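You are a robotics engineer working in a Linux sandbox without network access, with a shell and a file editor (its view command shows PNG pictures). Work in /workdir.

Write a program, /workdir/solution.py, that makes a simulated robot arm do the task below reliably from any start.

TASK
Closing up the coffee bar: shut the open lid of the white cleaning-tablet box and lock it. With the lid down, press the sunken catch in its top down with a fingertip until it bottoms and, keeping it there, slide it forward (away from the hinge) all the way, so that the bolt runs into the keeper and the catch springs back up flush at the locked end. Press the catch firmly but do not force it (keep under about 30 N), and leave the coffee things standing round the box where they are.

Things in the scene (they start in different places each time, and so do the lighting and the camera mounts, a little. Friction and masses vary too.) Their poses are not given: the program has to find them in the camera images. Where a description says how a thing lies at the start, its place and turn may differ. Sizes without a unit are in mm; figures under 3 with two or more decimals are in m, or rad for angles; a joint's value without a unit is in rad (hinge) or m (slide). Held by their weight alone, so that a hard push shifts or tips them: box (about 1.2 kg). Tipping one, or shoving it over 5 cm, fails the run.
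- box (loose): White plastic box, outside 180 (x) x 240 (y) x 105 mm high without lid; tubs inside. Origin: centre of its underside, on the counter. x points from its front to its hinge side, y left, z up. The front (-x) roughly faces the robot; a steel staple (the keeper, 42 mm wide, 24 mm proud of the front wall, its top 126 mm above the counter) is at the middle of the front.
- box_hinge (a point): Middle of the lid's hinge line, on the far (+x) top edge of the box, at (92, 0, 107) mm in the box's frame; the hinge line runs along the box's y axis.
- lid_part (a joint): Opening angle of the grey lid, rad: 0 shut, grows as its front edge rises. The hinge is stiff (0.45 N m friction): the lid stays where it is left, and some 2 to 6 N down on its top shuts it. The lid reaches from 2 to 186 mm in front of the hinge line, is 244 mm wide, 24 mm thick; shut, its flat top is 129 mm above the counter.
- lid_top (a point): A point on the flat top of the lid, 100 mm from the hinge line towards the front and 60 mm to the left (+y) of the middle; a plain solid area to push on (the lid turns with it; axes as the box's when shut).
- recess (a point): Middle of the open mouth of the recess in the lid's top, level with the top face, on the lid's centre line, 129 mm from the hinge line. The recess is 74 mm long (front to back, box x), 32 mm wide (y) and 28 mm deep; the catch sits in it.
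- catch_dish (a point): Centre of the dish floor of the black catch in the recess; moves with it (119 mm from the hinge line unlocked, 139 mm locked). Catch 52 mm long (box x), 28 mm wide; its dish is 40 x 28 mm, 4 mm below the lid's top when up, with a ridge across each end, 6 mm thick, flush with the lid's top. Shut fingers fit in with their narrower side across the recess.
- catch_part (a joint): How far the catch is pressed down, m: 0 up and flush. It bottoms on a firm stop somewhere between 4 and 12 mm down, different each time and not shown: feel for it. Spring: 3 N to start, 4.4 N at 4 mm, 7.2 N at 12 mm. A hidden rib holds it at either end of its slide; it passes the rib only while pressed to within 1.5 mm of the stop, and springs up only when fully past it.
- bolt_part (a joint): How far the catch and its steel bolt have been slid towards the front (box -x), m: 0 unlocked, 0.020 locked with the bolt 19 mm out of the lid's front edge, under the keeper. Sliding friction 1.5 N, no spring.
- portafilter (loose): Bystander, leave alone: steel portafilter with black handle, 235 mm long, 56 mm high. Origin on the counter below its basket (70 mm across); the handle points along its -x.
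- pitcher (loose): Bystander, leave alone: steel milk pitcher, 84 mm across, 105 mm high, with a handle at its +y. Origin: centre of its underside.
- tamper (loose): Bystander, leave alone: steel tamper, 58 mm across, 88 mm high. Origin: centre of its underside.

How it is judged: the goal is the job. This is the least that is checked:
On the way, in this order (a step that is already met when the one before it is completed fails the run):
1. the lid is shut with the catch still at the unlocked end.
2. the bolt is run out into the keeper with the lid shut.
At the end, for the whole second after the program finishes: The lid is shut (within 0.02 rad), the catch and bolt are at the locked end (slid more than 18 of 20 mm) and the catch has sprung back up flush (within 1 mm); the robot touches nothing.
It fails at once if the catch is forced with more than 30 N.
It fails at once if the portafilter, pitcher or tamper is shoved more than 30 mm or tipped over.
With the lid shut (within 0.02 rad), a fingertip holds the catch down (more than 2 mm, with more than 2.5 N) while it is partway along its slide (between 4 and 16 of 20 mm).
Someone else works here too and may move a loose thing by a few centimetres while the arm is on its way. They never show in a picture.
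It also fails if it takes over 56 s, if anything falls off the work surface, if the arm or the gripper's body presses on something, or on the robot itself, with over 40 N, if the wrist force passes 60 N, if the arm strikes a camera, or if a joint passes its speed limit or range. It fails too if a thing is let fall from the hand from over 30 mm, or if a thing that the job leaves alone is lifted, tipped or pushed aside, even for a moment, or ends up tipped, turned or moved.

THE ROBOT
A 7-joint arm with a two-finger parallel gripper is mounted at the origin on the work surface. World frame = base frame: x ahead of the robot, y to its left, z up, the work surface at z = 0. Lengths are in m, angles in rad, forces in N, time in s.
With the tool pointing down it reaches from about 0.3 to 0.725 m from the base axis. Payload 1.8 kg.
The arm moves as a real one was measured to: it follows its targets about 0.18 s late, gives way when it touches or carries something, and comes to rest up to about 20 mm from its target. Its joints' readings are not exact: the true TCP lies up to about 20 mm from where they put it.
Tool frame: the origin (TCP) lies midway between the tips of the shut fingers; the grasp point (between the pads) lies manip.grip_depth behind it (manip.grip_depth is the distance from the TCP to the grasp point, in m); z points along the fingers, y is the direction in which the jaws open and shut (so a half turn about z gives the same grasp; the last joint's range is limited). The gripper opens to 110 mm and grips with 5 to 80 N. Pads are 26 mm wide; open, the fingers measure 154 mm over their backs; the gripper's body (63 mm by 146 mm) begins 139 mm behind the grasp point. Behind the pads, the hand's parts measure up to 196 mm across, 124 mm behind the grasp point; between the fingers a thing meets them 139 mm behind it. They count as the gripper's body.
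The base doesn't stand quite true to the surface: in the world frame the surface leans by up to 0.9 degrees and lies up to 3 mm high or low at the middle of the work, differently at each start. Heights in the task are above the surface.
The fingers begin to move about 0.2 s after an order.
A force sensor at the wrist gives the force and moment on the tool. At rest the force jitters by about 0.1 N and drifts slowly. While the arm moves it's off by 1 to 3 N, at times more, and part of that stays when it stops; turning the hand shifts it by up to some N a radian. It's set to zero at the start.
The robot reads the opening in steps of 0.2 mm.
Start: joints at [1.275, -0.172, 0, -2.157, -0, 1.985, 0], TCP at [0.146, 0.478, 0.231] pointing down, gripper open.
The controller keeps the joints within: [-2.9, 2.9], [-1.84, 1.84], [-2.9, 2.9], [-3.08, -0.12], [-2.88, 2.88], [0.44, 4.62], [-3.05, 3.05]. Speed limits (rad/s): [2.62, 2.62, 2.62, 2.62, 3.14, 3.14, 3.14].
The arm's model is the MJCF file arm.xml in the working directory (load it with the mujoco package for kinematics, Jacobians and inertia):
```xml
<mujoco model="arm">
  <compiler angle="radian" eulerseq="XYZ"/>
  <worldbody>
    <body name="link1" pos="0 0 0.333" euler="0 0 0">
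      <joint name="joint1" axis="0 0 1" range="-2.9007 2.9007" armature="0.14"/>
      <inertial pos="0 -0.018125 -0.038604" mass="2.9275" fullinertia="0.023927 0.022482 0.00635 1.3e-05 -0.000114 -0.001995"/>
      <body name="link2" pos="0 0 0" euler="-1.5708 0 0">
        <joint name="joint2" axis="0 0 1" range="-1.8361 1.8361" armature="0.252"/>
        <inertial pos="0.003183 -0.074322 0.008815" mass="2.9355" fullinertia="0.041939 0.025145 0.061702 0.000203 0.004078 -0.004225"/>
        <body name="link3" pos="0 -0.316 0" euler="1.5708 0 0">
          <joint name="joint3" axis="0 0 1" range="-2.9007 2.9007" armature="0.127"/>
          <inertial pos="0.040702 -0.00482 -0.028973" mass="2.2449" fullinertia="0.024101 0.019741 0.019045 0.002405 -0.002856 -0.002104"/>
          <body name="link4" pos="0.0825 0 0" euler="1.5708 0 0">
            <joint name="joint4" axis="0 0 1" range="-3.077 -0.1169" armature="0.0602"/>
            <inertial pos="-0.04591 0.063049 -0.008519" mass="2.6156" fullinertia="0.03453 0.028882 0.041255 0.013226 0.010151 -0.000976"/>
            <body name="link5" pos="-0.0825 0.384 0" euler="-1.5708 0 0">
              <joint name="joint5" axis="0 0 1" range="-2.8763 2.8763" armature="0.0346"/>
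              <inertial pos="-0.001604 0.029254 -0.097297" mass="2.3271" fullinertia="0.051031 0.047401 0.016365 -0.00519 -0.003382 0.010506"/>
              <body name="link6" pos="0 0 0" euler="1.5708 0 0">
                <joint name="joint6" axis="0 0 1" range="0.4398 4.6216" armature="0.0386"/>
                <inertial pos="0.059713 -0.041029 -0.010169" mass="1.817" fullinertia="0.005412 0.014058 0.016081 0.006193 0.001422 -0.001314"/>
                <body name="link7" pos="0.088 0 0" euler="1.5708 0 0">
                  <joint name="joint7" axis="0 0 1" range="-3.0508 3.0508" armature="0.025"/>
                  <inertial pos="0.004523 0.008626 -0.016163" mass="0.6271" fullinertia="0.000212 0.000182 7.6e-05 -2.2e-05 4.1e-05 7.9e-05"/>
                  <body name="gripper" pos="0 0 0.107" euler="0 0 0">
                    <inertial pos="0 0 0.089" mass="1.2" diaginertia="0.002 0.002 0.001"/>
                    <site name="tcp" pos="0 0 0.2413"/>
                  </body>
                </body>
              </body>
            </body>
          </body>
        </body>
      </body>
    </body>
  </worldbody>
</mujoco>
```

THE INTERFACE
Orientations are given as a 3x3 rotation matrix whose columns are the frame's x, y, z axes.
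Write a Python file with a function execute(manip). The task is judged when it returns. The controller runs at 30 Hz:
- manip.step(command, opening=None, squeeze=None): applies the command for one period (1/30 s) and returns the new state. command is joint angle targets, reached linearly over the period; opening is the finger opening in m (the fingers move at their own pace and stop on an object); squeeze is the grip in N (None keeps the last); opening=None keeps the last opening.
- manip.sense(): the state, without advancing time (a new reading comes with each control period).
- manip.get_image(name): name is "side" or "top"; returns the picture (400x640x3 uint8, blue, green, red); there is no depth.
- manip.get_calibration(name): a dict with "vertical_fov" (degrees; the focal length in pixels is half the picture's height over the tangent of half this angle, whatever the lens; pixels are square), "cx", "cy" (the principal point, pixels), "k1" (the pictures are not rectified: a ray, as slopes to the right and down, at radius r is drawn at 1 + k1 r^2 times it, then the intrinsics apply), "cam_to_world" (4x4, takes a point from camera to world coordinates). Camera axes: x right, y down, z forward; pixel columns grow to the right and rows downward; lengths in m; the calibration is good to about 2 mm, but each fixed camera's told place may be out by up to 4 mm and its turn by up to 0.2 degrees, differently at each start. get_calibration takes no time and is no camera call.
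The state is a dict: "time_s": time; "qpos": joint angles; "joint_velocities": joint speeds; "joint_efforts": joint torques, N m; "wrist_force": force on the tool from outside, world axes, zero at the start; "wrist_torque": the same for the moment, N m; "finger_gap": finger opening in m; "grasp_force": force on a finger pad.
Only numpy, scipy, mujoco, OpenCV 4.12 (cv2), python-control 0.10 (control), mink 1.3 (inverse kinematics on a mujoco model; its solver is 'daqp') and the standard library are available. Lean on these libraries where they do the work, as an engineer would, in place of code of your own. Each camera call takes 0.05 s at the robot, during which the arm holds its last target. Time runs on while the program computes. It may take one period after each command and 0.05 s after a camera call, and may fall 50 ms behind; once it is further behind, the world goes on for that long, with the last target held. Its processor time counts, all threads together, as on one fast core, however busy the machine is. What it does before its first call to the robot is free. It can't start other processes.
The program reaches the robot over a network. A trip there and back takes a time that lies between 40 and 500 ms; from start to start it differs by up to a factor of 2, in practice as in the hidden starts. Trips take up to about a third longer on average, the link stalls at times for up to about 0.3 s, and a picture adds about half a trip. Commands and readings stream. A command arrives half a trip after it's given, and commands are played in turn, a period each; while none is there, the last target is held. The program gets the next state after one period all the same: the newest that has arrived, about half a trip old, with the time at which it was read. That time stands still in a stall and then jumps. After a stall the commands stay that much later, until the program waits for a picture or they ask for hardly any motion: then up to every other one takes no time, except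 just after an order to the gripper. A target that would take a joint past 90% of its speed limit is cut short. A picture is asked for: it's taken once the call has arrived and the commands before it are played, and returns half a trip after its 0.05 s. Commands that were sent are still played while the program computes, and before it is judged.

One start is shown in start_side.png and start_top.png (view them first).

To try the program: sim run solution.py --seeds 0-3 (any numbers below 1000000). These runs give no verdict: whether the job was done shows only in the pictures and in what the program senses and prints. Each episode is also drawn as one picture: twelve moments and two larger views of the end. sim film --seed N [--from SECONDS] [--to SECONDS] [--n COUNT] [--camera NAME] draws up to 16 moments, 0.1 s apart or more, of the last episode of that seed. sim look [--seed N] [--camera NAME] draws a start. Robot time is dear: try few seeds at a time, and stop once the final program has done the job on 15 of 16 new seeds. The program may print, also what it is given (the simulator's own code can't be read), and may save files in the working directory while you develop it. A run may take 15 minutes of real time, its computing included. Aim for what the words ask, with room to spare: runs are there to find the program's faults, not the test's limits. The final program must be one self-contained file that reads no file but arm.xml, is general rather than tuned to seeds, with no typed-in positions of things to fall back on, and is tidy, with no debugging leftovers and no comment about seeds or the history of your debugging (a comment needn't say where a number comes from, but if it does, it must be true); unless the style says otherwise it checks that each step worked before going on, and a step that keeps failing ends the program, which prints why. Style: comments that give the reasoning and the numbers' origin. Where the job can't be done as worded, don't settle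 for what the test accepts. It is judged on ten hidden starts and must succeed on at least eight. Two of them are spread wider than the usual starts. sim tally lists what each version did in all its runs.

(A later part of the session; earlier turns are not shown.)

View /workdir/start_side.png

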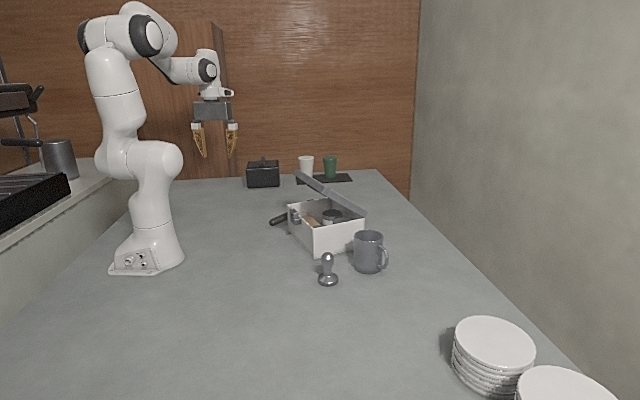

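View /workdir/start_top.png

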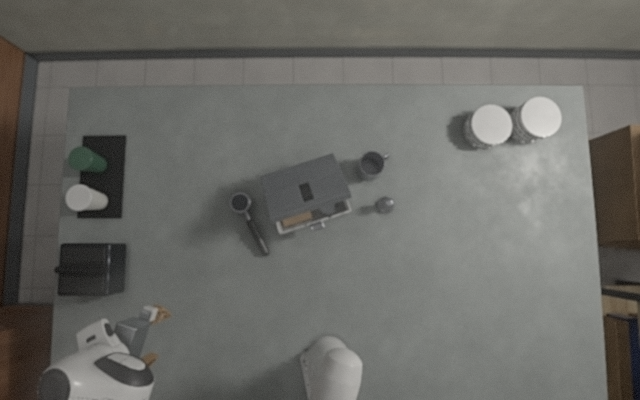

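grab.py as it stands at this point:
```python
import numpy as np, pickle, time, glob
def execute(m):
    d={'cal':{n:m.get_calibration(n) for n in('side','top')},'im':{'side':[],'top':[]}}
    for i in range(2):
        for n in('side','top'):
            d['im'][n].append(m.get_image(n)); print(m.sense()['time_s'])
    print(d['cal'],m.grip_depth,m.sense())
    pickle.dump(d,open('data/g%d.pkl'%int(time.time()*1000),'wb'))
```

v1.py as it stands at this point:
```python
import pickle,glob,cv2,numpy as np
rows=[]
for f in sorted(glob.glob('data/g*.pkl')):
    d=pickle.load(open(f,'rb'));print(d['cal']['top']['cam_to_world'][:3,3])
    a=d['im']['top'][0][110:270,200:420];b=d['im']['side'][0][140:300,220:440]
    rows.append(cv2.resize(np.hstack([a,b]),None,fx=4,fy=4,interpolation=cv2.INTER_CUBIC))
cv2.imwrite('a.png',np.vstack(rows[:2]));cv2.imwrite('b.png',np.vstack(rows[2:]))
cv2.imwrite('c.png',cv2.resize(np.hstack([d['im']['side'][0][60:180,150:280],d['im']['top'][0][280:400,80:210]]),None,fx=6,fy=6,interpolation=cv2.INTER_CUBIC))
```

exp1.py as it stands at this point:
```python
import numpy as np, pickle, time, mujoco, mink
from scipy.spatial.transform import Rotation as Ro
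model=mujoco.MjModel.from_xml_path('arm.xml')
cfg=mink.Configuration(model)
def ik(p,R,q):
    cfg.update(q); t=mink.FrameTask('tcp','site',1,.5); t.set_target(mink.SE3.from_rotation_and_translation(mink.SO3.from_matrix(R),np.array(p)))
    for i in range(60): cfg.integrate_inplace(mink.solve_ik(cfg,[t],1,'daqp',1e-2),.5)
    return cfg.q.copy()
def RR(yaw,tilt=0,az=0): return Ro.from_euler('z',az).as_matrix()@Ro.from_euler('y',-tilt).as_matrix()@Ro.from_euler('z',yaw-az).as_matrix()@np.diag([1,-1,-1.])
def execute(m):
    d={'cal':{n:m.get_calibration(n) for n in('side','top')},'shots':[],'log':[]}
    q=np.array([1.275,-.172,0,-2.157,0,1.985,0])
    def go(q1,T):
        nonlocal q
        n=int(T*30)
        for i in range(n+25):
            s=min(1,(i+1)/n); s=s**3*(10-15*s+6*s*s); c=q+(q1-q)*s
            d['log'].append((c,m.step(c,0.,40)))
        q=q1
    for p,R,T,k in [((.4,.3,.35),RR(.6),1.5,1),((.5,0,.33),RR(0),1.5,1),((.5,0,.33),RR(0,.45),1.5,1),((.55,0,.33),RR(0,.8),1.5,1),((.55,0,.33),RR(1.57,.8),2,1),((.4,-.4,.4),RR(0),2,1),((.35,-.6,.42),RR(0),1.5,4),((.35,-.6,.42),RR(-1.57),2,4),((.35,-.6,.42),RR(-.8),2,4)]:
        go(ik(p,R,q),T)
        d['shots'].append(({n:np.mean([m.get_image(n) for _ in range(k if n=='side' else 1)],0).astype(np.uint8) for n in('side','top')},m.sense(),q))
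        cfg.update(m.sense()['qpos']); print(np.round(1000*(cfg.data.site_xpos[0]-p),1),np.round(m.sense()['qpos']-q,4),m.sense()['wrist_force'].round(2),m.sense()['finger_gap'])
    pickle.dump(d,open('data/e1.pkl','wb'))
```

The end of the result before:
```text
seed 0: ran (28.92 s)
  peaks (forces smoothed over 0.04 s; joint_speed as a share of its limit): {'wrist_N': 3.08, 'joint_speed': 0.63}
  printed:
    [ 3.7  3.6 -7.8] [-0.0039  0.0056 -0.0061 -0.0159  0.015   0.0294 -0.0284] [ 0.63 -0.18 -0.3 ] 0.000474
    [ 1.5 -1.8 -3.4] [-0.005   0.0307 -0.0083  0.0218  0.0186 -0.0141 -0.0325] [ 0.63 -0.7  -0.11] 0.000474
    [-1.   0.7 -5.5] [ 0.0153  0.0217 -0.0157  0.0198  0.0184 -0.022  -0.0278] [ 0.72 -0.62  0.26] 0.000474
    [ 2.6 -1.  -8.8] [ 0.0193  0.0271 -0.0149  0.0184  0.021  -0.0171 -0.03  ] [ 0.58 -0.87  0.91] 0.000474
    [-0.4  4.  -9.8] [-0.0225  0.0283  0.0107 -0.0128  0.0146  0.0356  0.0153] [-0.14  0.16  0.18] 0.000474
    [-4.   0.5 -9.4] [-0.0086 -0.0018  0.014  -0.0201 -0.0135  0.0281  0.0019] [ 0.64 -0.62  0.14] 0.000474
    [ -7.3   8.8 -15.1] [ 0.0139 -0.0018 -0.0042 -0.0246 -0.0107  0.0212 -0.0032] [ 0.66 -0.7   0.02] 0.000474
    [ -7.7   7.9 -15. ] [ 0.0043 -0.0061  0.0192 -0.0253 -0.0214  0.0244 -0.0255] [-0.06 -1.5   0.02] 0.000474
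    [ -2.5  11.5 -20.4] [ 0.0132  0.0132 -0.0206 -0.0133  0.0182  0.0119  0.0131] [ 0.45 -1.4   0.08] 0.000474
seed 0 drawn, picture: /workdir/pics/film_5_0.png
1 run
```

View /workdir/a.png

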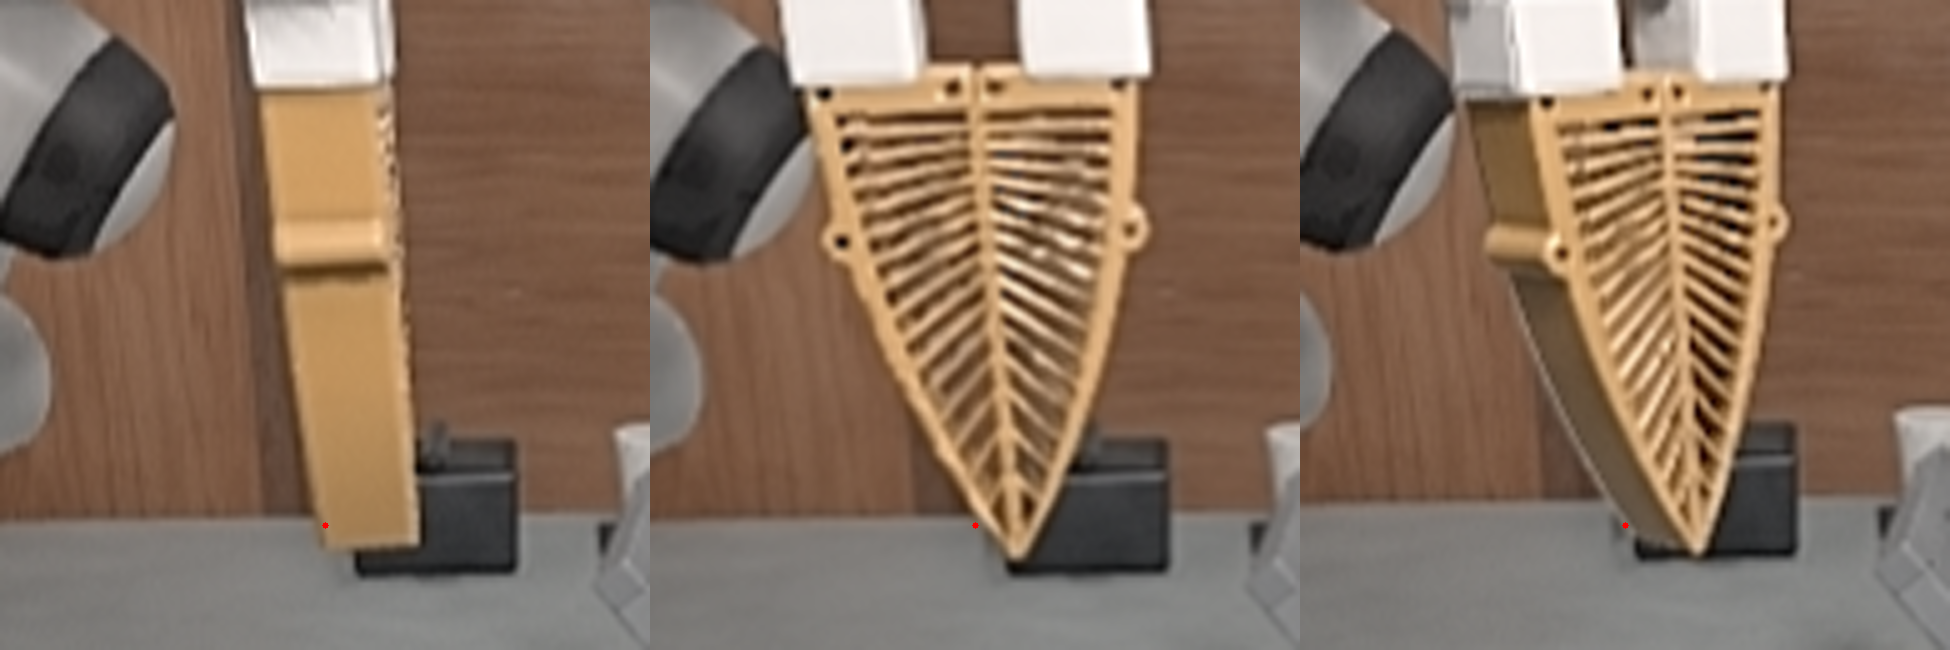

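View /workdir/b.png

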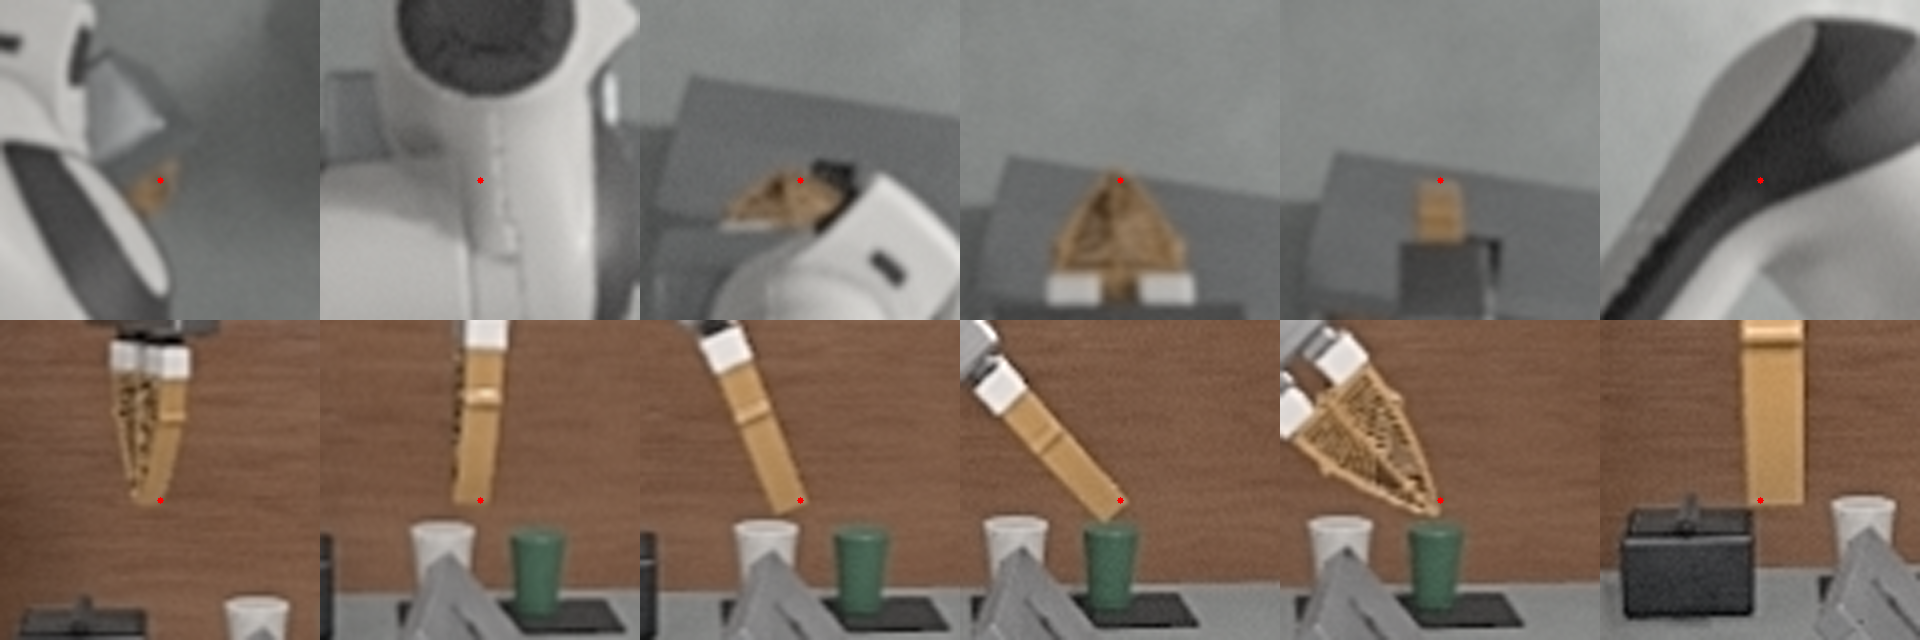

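```bash
cd /workdir; cat > v3.py <<'E'
exec(open('v2.py').read())
im,s,q=d['shots'][7];cfg.update(s['qpos']);p=cfg.data.site_xpos[0].copy();R=cfg.data.site_xmat[0].reshape(3,3).copy();c=d['cal']['side']
u=proj(c,p)
from scipy.optimize import fsolve
sx=np.sign((c['cam_to_world'][:3,3]-p)@R[:,0])*.013
o=None
for px in [(1017,559),(1008,553),(1026,553),(975,505),(1050,505),(940,450),(1072,450),(895,370),(1098,370),(850,275),(1122,275),(806,92),(1138,85)]:
    t=u+(np.array(px)-[975,525])/5
    r=fsolve(lambda v:proj(c,p+R@[sx,*v])-t,[0,0])*1000
    if o is None:o=r
    print((r-o).round(1))
L=d['log'];P=[];C=[]
for c_,s in L:
    cfg.update(c_);C.append(cfg.data.site_xpos[0].copy());cfg.update(s['qpos']);P.append(cfg.data.site_xpos[0].copy())
for i in range(70,145,4):print(L[i][1]['time_s'],(C[i]*1000).round(1),(P[i]*1000).round(1),L[i][1]['wrist_force'].round(1))
E
python v3.py; python -c "import matplotlib;print('mpl')"
sed -i 's/range(2)/range(1)/; /print(d/d; s/; print(m.sense.*//' grab.py; sim run grab.py --seeds 4-15 | tail -1
```

```bash
cd /workdir; cat > p_vision.py <<'E'
import cv2
import mink
import mujoco
import numpy as np
from scipy.ndimage import map_coordinates
from scipy.optimize import least_squares, minimize
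from scipy.spatial.transform import Rotation, Slerp

# ---- The box, from the task's description (m) ----
# Solids are (low corner, high corner). The lid's frame has its origin on the
# hinge line and, when the lid is shut, the axes of the box.
HINGE = np.array([0.092, 0.0, 0.107])
BODY = np.array([[-0.090, -0.120, 0.0], [0.090, 0.120, 0.105]])
LID = np.array([[-0.186, -0.122, -0.002], [-0.002, 0.122, 0.022]])
LID_FACE = LID[1, 2]
RECESS = np.array([-0.129, 0.0, LID_FACE])
RECESS_HALF = np.array([0.037, 0.016, 0.0])

# ---- The shut fingers (m) ----
FINGER_HALF_WIDTH = 0.013
# (distance behind the tip, half thickness), measured in a close-up picture.
FINGER_PROFILE = [(0.0, 0.002), (0.015, 0.010), (0.031, 0.018), (0.053, 0.026), (0.077, 0.034)]

UP = np.array([0.0, 0.0, 1.0])


class StepFailed(Exception):
    """A step could not be done; the message says why."""


def turn(axis, angle):
    return Rotation.from_euler(axis, angle).as_matrix()


def unit(v):
    return v / np.maximum(np.linalg.norm(v, axis=-1, keepdims=True), 1e-12)


class Camera:
    def __init__(self, calibration):
        pose = np.array(calibration["cam_to_world"])
        self.axes, self.place = pose[:3, :3], pose[:3, 3]
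        self.focal = 200 / np.tan(np.radians(calibration["vertical_fov"]) / 2)
        self.centre = np.array([calibration["cx"], calibration["cy"]])
        self.k1 = calibration["k1"]

    def project(self, points):
        local = (points - self.place) @ self.axes
        slope = local[..., :2] / local[..., 2:]
        stretch = 1 + self.k1 * (slope ** 2).sum(-1, keepdims=True)
        return slope * stretch * self.focal + self.centre

    def ray(self, pixel):
        drawn = (pixel - self.centre) / self.focal
        slope = cv2.undistortPoints(drawn.reshape(1, 1, 2), np.eye(3), np.array([self.k1, 0, 0, 0]))
        return unit(self.axes @ np.append(slope, 1))

    def point_at_height(self, pixel, height):
        ray = self.ray(pixel)
        return self.place + ray * (height - self.place[2]) / ray[2]


def sample(image, pixels):
    """Bilinear values of a one-channel image at (column, row) positions."""
    return map_coordinates(image, [pixels[..., 1], pixels[..., 0]], order=1, mode="nearest")


class Slopes:
    """The gradient of a one-channel image, to be read across predicted edges."""

    def __init__(self, image, blur):
        smooth = cv2.GaussianBlur(image, (0, 0), blur)
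        self.dx = cv2.Sobel(smooth, cv2.CV_32F, 1, 0, scale=1 / 8)
        self.dy = cv2.Sobel(smooth, cv2.CV_32F, 0, 1, scale=1 / 8)

    def across(self, pixels, normals):
        return sample(self.dx, pixels) * normals[..., 0] + sample(self.dy, pixels) * normals[..., 1]


class View:
    """One picture, with the camera that took it."""

    def __init__(self, camera, picture):
        self.camera = camera
        self.picture = picture.astype(np.float32)
        self.grey = cv2.cvtColor(self.picture, cv2.COLOR_BGR2GRAY)
        # On a log scale an edge is equally strong in dim and in bright light.
        self.slopes = Slopes(np.log(self.grey + 20), 0.8)

    def edge_strength(self, pixels, normals):
        """0 to 1. It saturates, so that the faint grey lid counts as well as the white wall."""
        dx, dy = sample(self.slopes.dx, pixels), sample(self.slopes.dy, pixels)
        across = dx * normals[..., 0] + dy * normals[..., 1]
        return across ** 2 / (dx ** 2 + dy ** 2 + 0.02 ** 2)


def edge_samples(low, high, spacing):
    """Points along the edges of a cuboid (or flat rectangle), and the edges' directions."""
    points, directions = [], []
    for axis in range(3):
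        count = round((high[axis] - low[axis]) / spacing)
        a, b = (axis + 1) % 3, (axis + 2) % 3
        for u in {low[a], high[a]}:
            for v in {low[b], high[b]}:
                for t in np.linspace(low[axis], high[axis], 2 * count + 1)[1::2]:
                    points.append(np.roll([t, u, v], axis))
                    directions.append(np.eye(3)[axis])
    return np.array(points), np.array(directions)


BODY_EDGES = edge_samples(*BODY, 0.016)
LID_EDGES = np.concatenate([edge_samples(*LID, 0.016),
                            edge_samples(RECESS - RECESS_HALF, RECESS + RECESS_HALF, 0.008)], axis=1)


def hidden_by(solid, points, eye):
    """Which sight lines pass through the solid? It is shrunk a little to spare its own edges."""
    low, high = (solid + [[0.0005], [-0.0005]])[:, None]
    t_low, t_high = (low - points) / (eye - points), (high - points) / (eye - points)
    enter, leave = np.minimum(t_low, t_high).max(1), np.maximum(t_low, t_high).min(1)
    return leave > np.maximum(enter, 0)


class Box:
    """A pose of the box and its lid."""

    def __init__(self, x, y, z, yaw, lid):
        self.values = np.array([x, y, z, yaw, lid])
        self.origin, self.yaw, self.lid = self.values[:3], yaw, lid
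        self.axes = turn("z", yaw)
        self.hinge = self.origin + self.axes @ HINGE
        self.lid_axes = self.axes @ turn("y", lid)

    def on_lid(self, points):
        return self.hinge + np.asarray(points) @ self.lid_axes.T

    def edge_points(self):
        return np.vstack([self.origin + BODY_EDGES[0] @ self.axes.T, self.on_lid(LID_EDGES[0])])

    def outline(self, camera):
        """Which edge points the camera can see, their pixels, and the edges' normals there."""
        points = self.edge_points()
        directions = np.vstack([BODY_EDGES[1] @ self.axes.T, LID_EDGES[1] @ self.lid_axes.T])
        seen = np.ones(len(points), bool)
        for solid, origin, axes in (BODY, self.origin, self.axes), (LID, self.hinge, self.lid_axes):
            seen &= ~hidden_by(solid, (points - origin) @ axes, (camera.place - origin) @ axes)
        pixels = camera.project(points[seen])
        along = unit(camera.project(points[seen] + 0.001 * directions[seen]) - pixels)
        return seen, pixels, along[:, ::-1] * [1, -1]

    def support(self, views):
        """The share of the predicted outline that the pictures bear out."""
        return np.mean([view.edge_strength(*self.outline(view.camera)[1:]).mean() for view in views])


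def recess_candidates(top):
    """Centres of the dark patches in the top picture that could be the recess, darkest first."""
    grey = cv2.GaussianBlur(top.grey, (0, 0), 0.8)
    # The recess is about 11 pixels wide, so a closing over 17 paints it over with the lid's grey.
    shade = grey / (cv2.morphologyEx(grey, cv2.MORPH_CLOSE, np.ones((17, 17))) + 1)
    count, labels, stats, centres = cv2.connectedComponentsWithStats((shade < 0.65).astype(np.uint8))
    found = []
    for i in range(1, count):
        if 30 < stats[i, cv2.CC_STAT_AREA] < 400:
            x, y, _ = top.camera.point_at_height(centres[i], HINGE[2])
            if x > 0.15 and np.hypot(x, y) < 0.9:
                found.append((shade[labels == i].mean(), i))
    return [centres[i] for _, i in sorted(found)]


def refine_box(box, views):
    """Pull the predicted outline onto the nearest edges, in a narrowing band."""
    slip = 0.0
    for band in 5, 4, 3, 2, 2:
        offsets = np.arange(-band, band + 0.01, 0.2)
        matches = []
        for view in views:
            seen, pixels, normals = box.outline(view.camera)
            scan = pixels[:, None] + offsets[:, None] * normals[:, None]
            slope = np.abs(view.slopes.across(scan + 0.3 * normals[:, None], normals[:, None])
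                           + view.slopes.across(scan - 0.3 * normals[:, None], normals[:, None]))
            best = (slope * np.exp(-0.5 * (offsets / band) ** 2)).argmax(1)
            edges = pixels + offsets[best, None] * normals
            weights = view.edge_strength(edges, normals) * (best > 0) * (best < len(offsets) - 1)
            matches.append((view.camera, seen, edges, normals, weights))

        def residuals(values):
            points = Box(*values[:5]).edge_points()
            errors = [[values[2] / 0.003, values[5] / 0.005]]
            for sign, (camera, seen, edges, normals, weights) in zip((-1, 1), matches):
                pixels = camera.project(points[seen] + [sign * values[5], 0, 0])
                errors.append(weights * ((pixels - edges) * normals).sum(1))
            return np.concatenate(errors)

        fit = least_squares(residuals, [*box.values, slip], loss="cauchy", f_scale=0.5,
                            x_scale="jac", max_nfev=8)
        box, slip = Box(*fit.x[:5]), fit.x[5]
    box.slip = slip
    return box


def find_box(views, yaws, lids):
    """The best-supported pose among those that put the recess on a dark patch."""
    top = views[0]
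    guesses = []
    for pixel in recess_candidates(top)[:5]:
        for lid in lids:
            recess = Box(0, 0, 0, 0, lid).on_lid(RECESS)
            place = top.camera.point_at_height(pixel, recess[2])
            guesses += [Box(*(place - turn("z", yaw) @ recess), yaw, lid) for yaw in yaws]
    guesses.sort(key=lambda box: -box.support(views))
    return max((refine_box(box, views) for box in guesses[:3]), key=lambda box: box.support(views))
E
cat > t1.py <<'E'
from p_vision import *
import pickle,glob,time
def draw(b,views,z=3,h=150):
    out=[]
    for sg,v in zip((-1,1),views):
        bb=Box(*(b.values+[sg*getattr(b,'slip',0),0,0,0,0]))
        c=np.round(v.camera.project(b.origin+[0,0,.11]));im=cv2.resize(cv2.getRectSubPix(v.picture.astype(np.uint8),(h+1,h+1),tuple(c)),None,fx=z,fy=z,interpolation=cv2.INTER_CUBIC)
        for p in bb.outline(v.camera)[1]:cv2.circle(im,tuple(np.round((p-c+h/2+.5)*z-.5).astype(int)),1,(0,0,255),-1)
        out.append(im)
    return np.hstack(out)
if __name__=='__main__':
  T=[]
  for f in sorted(glob.glob('data/g*.pkl')):
    d=pickle.load(open(f,'rb'));t=time.process_time();V=[View(Camera(d['cal'][n]),d['im'][n][0]) for n in('top','side')]
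    b=find_box(V,np.arange(-1.2,1.21,.08),np.arange(0,1.4,.1));t=time.process_time()-t
    C=recess_candidates(V[0])
    print(b.values.round(3),round(b.slip,4),[round(b.support([v]),2) for v in V],len(C),np.linalg.norm(C-V[0].camera.project(b.on_lid(RECESS)),axis=1).round(1),round(t,2));T.append(draw(b,V,2,120))
  cv2.imwrite('a.png',np.vstack([np.hstack(T[i:i+4]) for i in range(0,16,4)]))
E
python t1.py
```

View /workdir/a.png

```text
[0. 0.]
[ 2.2 -1.7]
[-2.4 -1.5]
[  9.5 -14.7]
[ -9.4 -13.9]
[ 17.1 -29.3]
[-15.9 -28.1]
[ 26.3 -49.9]
[-23.7 -48.3]
[ 34.9 -73.5]
[-31.1 -71.7]
[  40.9 -116.4]
[ -37.4 -116.9]
2.6583 [400. 300. 350.] [403.7 303.6 342.1] [ 0.6  0.  -0.3]
2.7833 [402.2 297.  349.9] [403.7 303.6 342.1] [ 0.7 -0.  -0.5]
2.925 [411.  284.8 349.3] [403.7 303.6 342.2] [ 0.7 -0.  -0.4]
3.05 [426.9 260.1 348.1] [405.  301.9 342.1] [-0.1  0.6  0. ]
3.1917 [447.4 223.  346.1] [413.6 290.2 341.6] [-0.7  0.9  0.2]
3.325 [467.7 176.3 343.3] [431.1 263.7 340.6] [ 0.7  0.4 -0.2]
3.4583 [483.9 125.6 340. ] [453.9 222.8 338.8] [0.6 0.9 0.3]
3.5917 [493.9  77.6 336.5] [475.7 172.2 336.5] [ 0.8  0.3 -0. ]
3.725 [498.5  38.9 333.4] [492.1 118.5 334. ] [ 0.4 -1.   0.1]
3.8583 [499.8  13.5 331.2] [501.5  69.2 331.7] [ 1.6 -1.6 -0.1]
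3.9917 [500.    2.  330.2] [504.2  30.7 329.6] [ 0.9 -1.4  0.3]
4.125 [500.  -0. 330.] [503.4   7.3 328. ] [ 0.8 -2.9 -0.3]
4.25 [500.  -0. 330.] [502.3  -1.3 327.3] [ 0.8 -1.9  0.1]
4.3917 [500.  -0. 330.] [501.8  -1.8 327.1] [ 0.5 -0.7 -0.2]
4.525 [500.  -0. 330.] [501.6  -1.8 326.7] [ 0.7 -0.5 -0.2]
4.6583 [500.  -0. 330.] [501.5  -1.8 326.6] [ 0.7 -0.7 -0. ]
4.7917 [500.  -0. 330.] [501.5  -1.8 326.6] [ 0.6 -0.8 -0.1]
4.9167 [500.  -0. 330.] [501.5  -1.8 326.6] [ 0.8 -0.5 -0.1]
5.3833 [ 5.000e+02 -1.000e-01  3.299e+02] [501.5  -1.8 326.6] [ 0.8 -0.7 -0. ]
mpl
12 run
```

```text
[0.539 0.047 0.002 0.118 0.775] -0.0011 [np.float64(0.79), np.float64(0.69)] 8 [  0.7  37.4  78.8  56.1  63.6  29.7 155.5  59.1] 1.05
[ 0.478 -0.018  0.003 -0.162  0.869] -0.0003 [np.float64(0.82), np.float64(0.74)] 9 [  0.5  70.8  46.9  87.2  71.6  39.   46.4  62.8 148.3] 1.01
[ 0.622 -0.055 -0.     0.085  0.506] -0.0004 [np.float64(0.73), np.float64(0.61)] 9 [  0.6  33.4  65.5  81.2  23.7  48.   54.   67.1 123.7] 1.02
[ 0.505  0.138 -0.007  0.71   0.653] 0.0017 [np.float64(0.75), np.float64(0.79)] 8 [  1.5  69.7 178.1 215.   82.   39.4  68.9 166.1] 1.01
[ 0.593  0.001  0.004 -0.293  0.763] 0.0001 [np.float64(0.76), np.float64(0.75)] 11 [  0.3  71.1  69.   45.8  60.3  47.1  53.4  39.3  74.5  30.4 140.7] 1.02
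[ 0.534  0.173  0.004 -0.323  0.511] 0.0002 [np.float64(0.75), np.float64(0.72)] 7 [  0.5  56.3  48.5  84.2 202.3  22.7 212.5] 0.98
[ 0.471 -0.122  0.003 -0.265  0.957] 0.0009 [np.float64(0.64), np.float64(0.73)] 9 [255.3   1.3 299.5 312.8  49.7  89.4  61.  124.4  71.3] 0.98
[ 0.487  0.131  0.004 -0.469  0.625] -0.0009 [np.float64(0.79), np.float64(0.7)] 6 [  1.   81.8  43.3  75.3 200.7  62.9] 0.98
[ 0.465  0.095 -0.001  0.     0.895] 0.0002 [np.float64(0.79), np.float64(0.6)] 12 [  0.4  65.   78.7  46.  245.5  40.3  45.2 226.1  28.8  70.6 188.2 178.8] 0.98
[ 0.604  0.04  -0.001  0.047  0.837] -0.0029 [np.float64(0.66), np.float64(0.53)] 8 [ 0.9 85.2 33.4 40.  75.  54.1 63.1 71.2] 1.03
[ 0.456  0.014  0.002 -0.306  0.559] 0.002 [np.float64(0.78), np.float64(0.66)] 9 [  1.3  62.   65.   38.   77.5  39.9 159.1  38.9  53.9] 0.99
[ 0.602 -0.129  0.004 -0.489  0.734] -0.0004 [np.float64(0.78), np.float64(0.65)] 8 [ 0.4 69.9 43.4 71.7 46.2 58.5 37.9 96.2] 1.01
[0.421 0.247 0.001 0.179 0.659] -0.0018 [np.float64(0.83), np.float64(0.69)] 7 [  1.2  56.2  36.5 170.3  24.5 134.2  74.6] 1.02
[0.517 0.116 0.002 0.048 0.532] -0.0012 [np.float64(0.65), np.float64(0.64)] 8 [  0.4 176.1  59.5  53.4  48.5  81.2 190.  188.1] 1.01
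[ 0.499  0.052 -0.004  0.537  0.787] 0.0001 [np.float64(0.74), np.float64(0.84)] 7 [  1.1  72.4  80.4 245.9  66.5  39.7  47.8] 0.98
[ 0.595  0.032 -0.003 -0.195  0.753] -0.0006 [np.float64(0.74), np.float64(0.78)] 10 [ 36.7   0.8 230.9  65.5  63.3  67.7  54.7  77.3  57.8 212.6] 1.04
```

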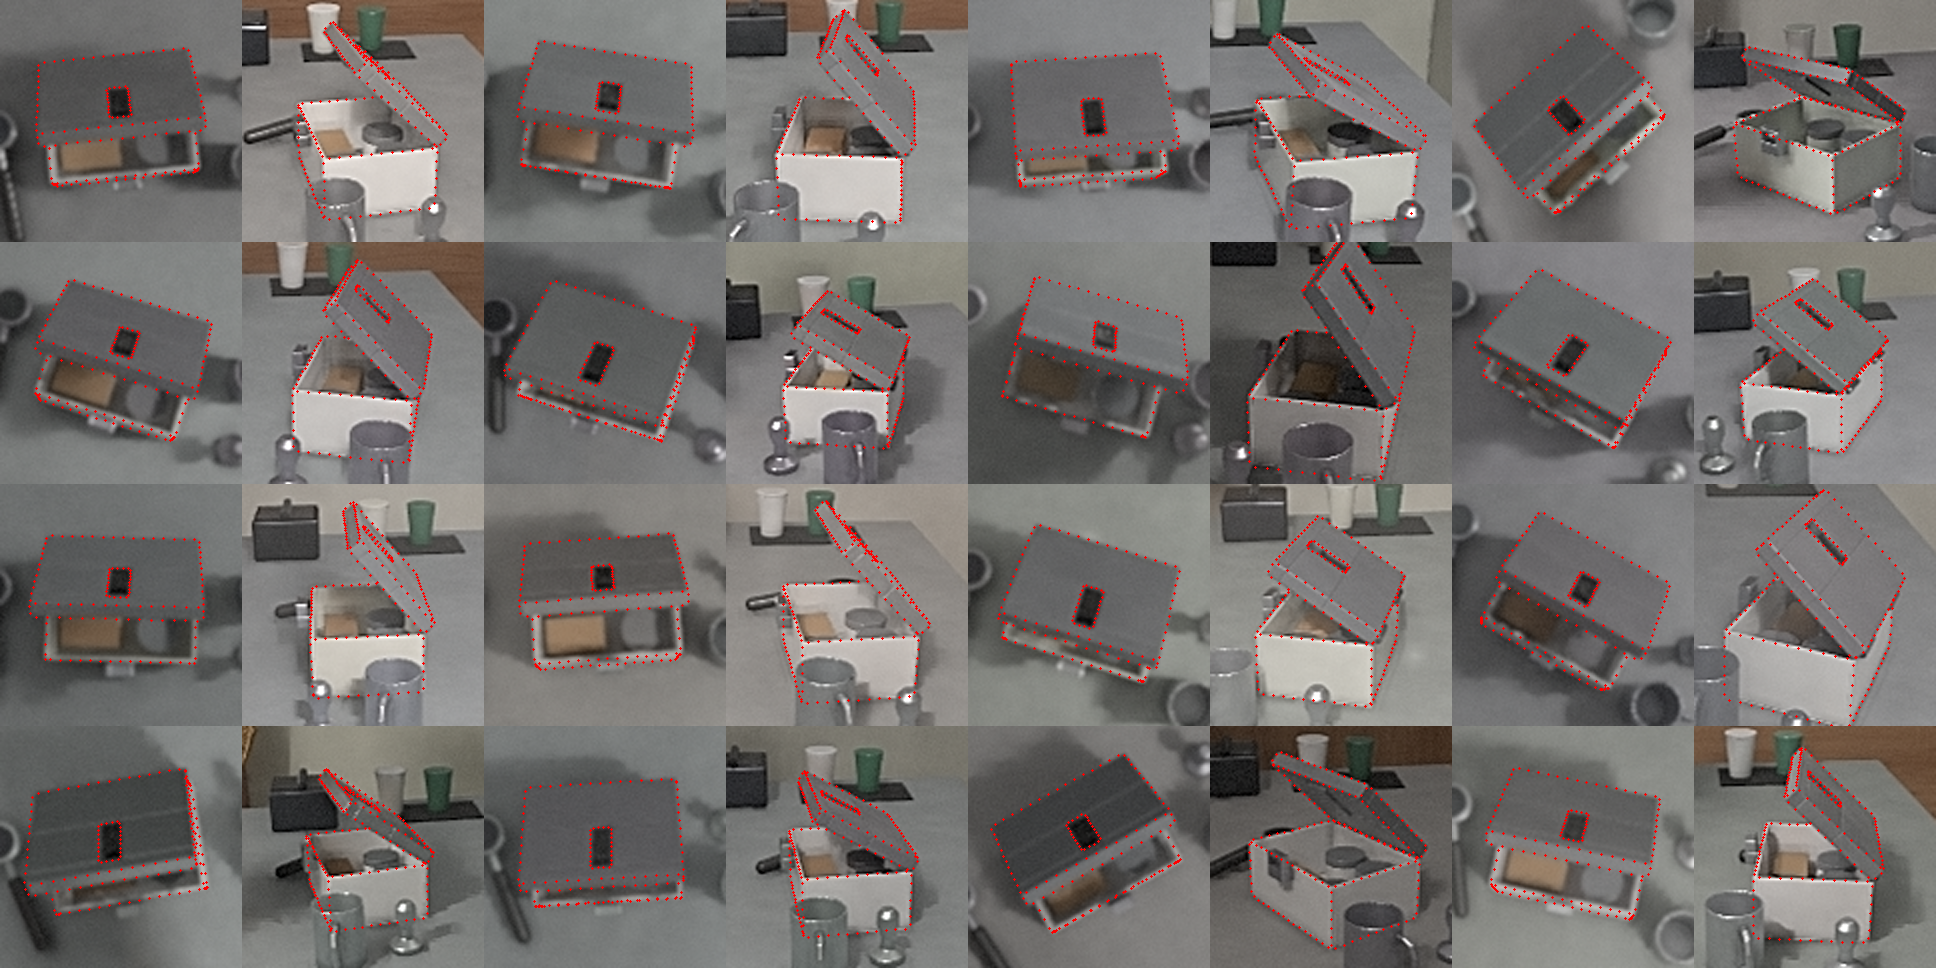

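```bash
cd /workdir; python - <<'E'
s=open('p_vision.py').read()
s=s.replace("[(0.0, 0.002), (0.015, 0.010), (0.031, 0.018), (0.053, 0.026), (0.077, 0.034)]","[(0.0, 0.002), (0.014, 0.0095), (0.028, 0.0165), (0.049, 0.025), (0.072, 0.033),\n                  (0.116, 0.039)]")
s+='''

def finger_outline(camera, tip, axes):
    """Pixels along the silhouette of the shut fingers, and its outward normals there."""
    corners = np.array([[side * FINGER_HALF_WIDTH, jaw * half, -back]
                        for back, half in FINGER_PROFILE for side in (-1, 1) for jaw in (-1, 1)])
    drawn = camera.project(tip + corners @ axes.T)
    hull = cv2.convexHull(drawn.astype(np.float32), returnPoints=False).ravel()
    pixels, normals, weights = [], [], []
    for i, j in zip(hull, np.roll(hull, -1)):
        edge = drawn[j] - drawn[i]
        count = int(np.linalg.norm(edge)) + 1
        for t in (np.arange(count) + 0.5) / count:
            back = -(corners[i, 2] + t * (corners[j, 2] - corners[i, 2]))
            pixels.append(drawn[i] + t * edge)
            normals.append(unit(edge)[::-1] * [1, -1])
            # The outline near the tip counts most: an error in the hand's lean shifts it least.
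            weights.append(max(1 - back / 0.09, 0) * np.linalg.norm(edge) / count)
    return np.array(pixels), np.array(normals), np.array(weights) / sum(weights)


def find_tip(view, tip, axes):
    """The pixel of the fingertip, sought within 30 mm of where it is believed to be."""
    blue, green, red = cv2.split(view.picture)
    # High on the yellow-orange fingers, low on brown wood, nil on anything grey or green.
    slopes = Slopes(np.maximum(np.minimum(red, green) - blue, 0), 0.9)
    pixels, normals, weights = finger_outline(view.camera, tip, axes)

    def outward_slope(shift):
        return slopes.across(pixels + shift[..., None, :], normals) @ weights

    reach = round(0.030 * view.camera.focal / np.linalg.norm(tip - view.camera.place))
    shifts = np.mgrid[-reach:reach + 1, -reach:reach + 1].reshape(2, -1).T.astype(float)
    start = shifts[outward_slope(shifts).argmin()]
    fit = minimize(outward_slope, start, method="Nelder-Mead",
                   options={"initial_simplex": start + [[0, 0], [0.5, 0], [0, 0.5]], "xatol": 0.02})
    return view.camera.project(tip) + fit.x, -fit.fun
'''
open('p_vision.py','w').write(s)
s=open('exp1.py').read()
a=s.index("    for p,R,T,k in");b=s.index("        go(ik")
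s=s[:a]+"    for p,R,T,k in [((.5,.3,.35),RR(.5,.6,.5),1.5,1)]+[((x,y,z),RR(w,t,w),1.3,1) for x,y,z,w,t in [(.58,.1,.33,0,.6),(.58,-.1,.33,0,.6),(.58,.1,.33,0,.6),(.68,.1,.33,0,.6),(.58,.1,.33,0,.6),(.58,.1,.33,0,0),(.58,.1,.33,0,.6),(.58,.1,.33,0,.9),(.58,.1,.33,0,.6),(.55,.35,.25,.5,.6),(.55,.35,.15,.5,.6),(.55,.35,.15,.5,0),(.45,.35,.15,.8,0),(.45,.35,.15,.8,.4),(.45,.35,.15,.8,0)]]:\n"+s[b:]
open('exp2.py','w').write(s.replace('e1.pkl','e2.pkl').replace('n+25','n+15'))
E
sim run exp2.py --seeds 1 | head -3
cat > t2.py <<'E'
from p_vision import *
import pickle
m=mujoco.MjModel.from_xml_path('arm.xml');cfg=mink.Configuration(m)
def fk(q):
    cfg.update(q);return cfg.data.site_xpos[0].copy(),cfg.data.site_xmat[0].reshape(3,3).copy()
for f in('e1','e2'):
    d=pickle.load(open(f'data/{f}.pkl','rb'));O=[]
    for i,(im,s,q) in enumerate(d['shots']):
        p,R=fk(s['qpos'])
        for n in('top','side'):
            v=View(Camera(d['cal'][n]),im[n]);u,sc=find_tip(v,p,R);k=(p-v.camera.place)@v.camera.axes[:,2]/v.camera.focal*1000
            if sc>4:O.append((i,n,v.camera,u,s['qpos'],k,sc))
            else:print('miss',i,n,sc)
    def res(x):return np.concatenate([(u-c.project(fk(q+x[:7])[0]+(x[7:10] if n=='top' else x[10:])))*k for i,n,c,u,q,k,sc in O]+[x[:7]/.01,x[7:]/.003])
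    r=least_squares(res,np.zeros(13),loss='soft_l1');print(r.x.round(4));r0=res(np.zeros(13))
    for j,o in sorted(enumerate(O),key=lambda a:a[1][1]):print(o[0],o[1],round(o[-1],1),r0[2*j:2*j+2].round(1),r.fun[2*j:2*j+2].round(1))
E
python t2.py
```

```text
seed 1: ran (36.31 s)
  peaks (forces smoothed over 0.04 s; joint_speed as a share of its limit): {'wrist_N': 2.07, 'joint_speed': 0.44}
  printed:
miss 0 top 2.2348014998463137
miss 0 side 3.1163564210745713
miss 1 top 0.08313522209147944
miss 2 top 3.9965203822221245
miss 4 top 3.658109889040634
miss 4 side 2.9086024159978123
miss 5 top 0.2205036958715313
miss 6 top 0.16202850038588917
miss 7 top 0.44931404728674507
miss 8 top 0.6121975914572957
[ 0.0037  0.0074  0.0018 -0.0033  0.0265 -0.0069 -0.      0.0018 -0.0002
  0.0003  0.0004 -0.0001 -0.0008]
1 side 4.1 [-4.   0.1] [ 1.1 -3.3]
2 side 4.7 [-5.9  6. ] [-0.9 -0.1]
3 side 4.8 [-2.9  9.3] [-0.1  1.3]
5 side 5.0 [7.4 1.6] [-0.1  0.3]
6 side 6.5 [11.4  5. ] [-0.4 -0.1]
7 side 6.8 [12.2  7.3] [0.4 2.3]
8 side 4.5 [11.7  3.9] [ 0.1 -1. ]
3 top 4.1 [-2.9  1.9] [ 0.  -0.2]
miss 0 top 2.4801519153913305
miss 0 side 2.4292739033271897
miss 1 top 3.3286109001350535
miss 1 side 2.6604920202717213
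miss 2 top 3.0606665980942234
miss 2 side 2.530495512498664
miss 3 top 3.1915359681954762
miss 3 side 2.429387010205397
miss 4 top 2.541677371745676
miss 4 side 2.6753388527633124
miss 5 top 3.142547794308494
miss 5 side 2.3809510962191243
miss 6 top 0.11571668470560573
miss 6 side 3.245148524121636
miss 7 top 3.4622510165479925
miss 7 side 2.3871094484648365
miss 8 side 2.62545354396539
miss 9 top 3.199583981897313
miss 9 side 2.5112624069911873
miss 10 top 2.233320653276539
miss 10 side 2.001933149133619
miss 11 top 2.332033365353221
miss 11 side 1.9871117913288
miss 12 top 1.4881940103173277
miss 12 side 2.8288230222004214
miss 13 top 2.3769143207989134
miss 13 side 2.985142810662358
miss 14 top 0.4529346576400043
miss 14 side 2.097015333454502
miss 15 top 2.210288667849266
miss 15 side 2.905229150047817
[ 0.0042  0.0018  0.0034 -0.0098 -0.0002 -0.0003  0.     -0.0016  0.0004
 -0.0002  0.      0.      0.    ]
8 top 4.1 [-3.7  7.2] [-0.   0.2]
```

```bash
cd /workdir; sed -i 's/sc>4/sc>1.3/' t2.py; cat >> t2.py <<'E'
T=[]
for i,n,c,u,q,k,sc in O:
    p,R=fk(q);o=np.round(u-[0,8]);z=4;h=60
    im=cv2.resize(cv2.getRectSubPix(d['shots'][i][0][n],(h+1,h+1),tuple(o)),None,fx=z,fy=z,interpolation=cv2.INTER_CUBIC)
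    for a in (finger_outline(c,p,R)[0]+u-c.project(p))[::2]:cv2.circle(im,tuple(np.round((a-o+h/2+.5)*z-.5).astype(int)),1,(255,0,0),-1)
    T.append(im)
T+=[T[0]*0]*8
cv2.imwrite('a.png',np.vstack([np.hstack(T[i:i+8]) for i in range(0,32,8)]))
E
python t2.py
```

View /workdir/a.png

```text
miss 1 top 0.08313522209147944
miss 5 top 0.2205036958715313
miss 6 top 0.16202850038588917
miss 7 top 0.44931404728674507
miss 8 top 0.6121975914572957
[ 0.002   0.0082 -0.0002 -0.0032  0.0306 -0.0096 -0.      0.0027  0.0008
 -0.0029  0.0012 -0.0014  0.0003]
0 side 3.1 [-9.7  2.3] [-0.6 -2.9]
1 side 4.1 [-4.   0.1] [ 1.1 -3.2]
2 side 4.7 [-5.9  6. ] [-1.  -0.8]
3 side 4.8 [-2.9  9.3] [-0.9  0.3]
4 side 2.9 [ 4.1 16. ] [6.5 7.2]
5 side 5.0 [7.4 1.6] [0.1 0.9]
6 side 6.5 [11.4  5. ] [-0.4  0.2]
7 side 6.8 [12.2  7.3] [0.4 2.7]
8 side 4.5 [11.7  3.9] [ 0.2 -0.7]
0 top 2.2 [-3.8  4.1] [ 0.4 -3.7]
2 top 4.0 [-8.2  4.6] [-0.6  0.3]
3 top 4.1 [-2.9  1.9] [-0.9 -0.5]
4 top 3.7 [-1.3  7.1] [0.9 4.4]
miss 6 top 0.11571668470560573
miss 14 top 0.4529346576400043
[-0.0041 -0.      0.0027 -0.011   0.0132 -0.0092 -0.     -0.0034  0.0103
 -0.0036  0.0004  0.0635  0.0178]
0 side 2.4 [-7.2  3.8] [ 3.  20.5]
1 side 2.7 [-30.8 -29.1] [-15.7 -10.3]
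2 side 2.5 [-6.7  7.2] [10.4 29.3]
3 side 2.4 [-28.6 -24.7] [-13.6  -5.9]
4 side 2.7 [-24.4 -18.8] [-5.1 -0.2]
5 side 2.4 [-24.9 -19. ] [-9.6 -0.3]
6 side 3.2 [-6.7  3.3] [10.1 25.8]
7 side 2.4 [-26.8 -22.8] [-11.5  -3.9]
8 side 2.6 [-3.4  8.6] [ 9.4 27.6]
9 side 2.5 [-30.9 -24.7] [-15.9  -6. ]
10 side 2.0 [-6.8  4.5] [ 4.7 24.6]
11 side 2.0 [-11.5 -11.4] [-0.2 12.4]
12 side 2.8 [-9.6 -6.3] [ 5.3 20.2]
13 side 3.0 [-12.3 -31.8] [-0.8 -4.9]
14 side 2.1 [-10.1 -35.3] [ -0.2 -10.4]
15 side 2.9 [ -5.7 -33.6] [ 5.8 -6.8]
0 top 2.5 [-5.  12.7] [-0.5  2.3]
1 top 3.3 [-8.4 12. ] [-0.2  0.1]
2 top 3.1 [-14.1  12.1] [0.3 0.6]
3 top 3.2 [-8.4 11.7] [-0.3 -0.2]
4 top 2.5 [-11.9  13.8] [-3.8  0.8]
5 top 3.1 [-8. 12.] [0. 0.]
7 top 3.5 [-8.9 12.2] [-0.7  0.2]
8 top 4.1 [-3.7  7.2] [ 1.7 -2.5]
9 top 3.2 [-8.2 11.6] [-0.3 -0.2]
10 top 2.2 [-2.2 10.6] [0.  0.3]
11 top 2.3 [-0.6  9.3] [ 0.4 -0.6]
12 top 1.5 [-5.8 14.9] [-0.3  2.2]
13 top 2.4 [-4.5 11.7] [ 0.2 -0.5]
15 top 2.2 [-2.6  4.7] [ 1.8 -7.4]
```

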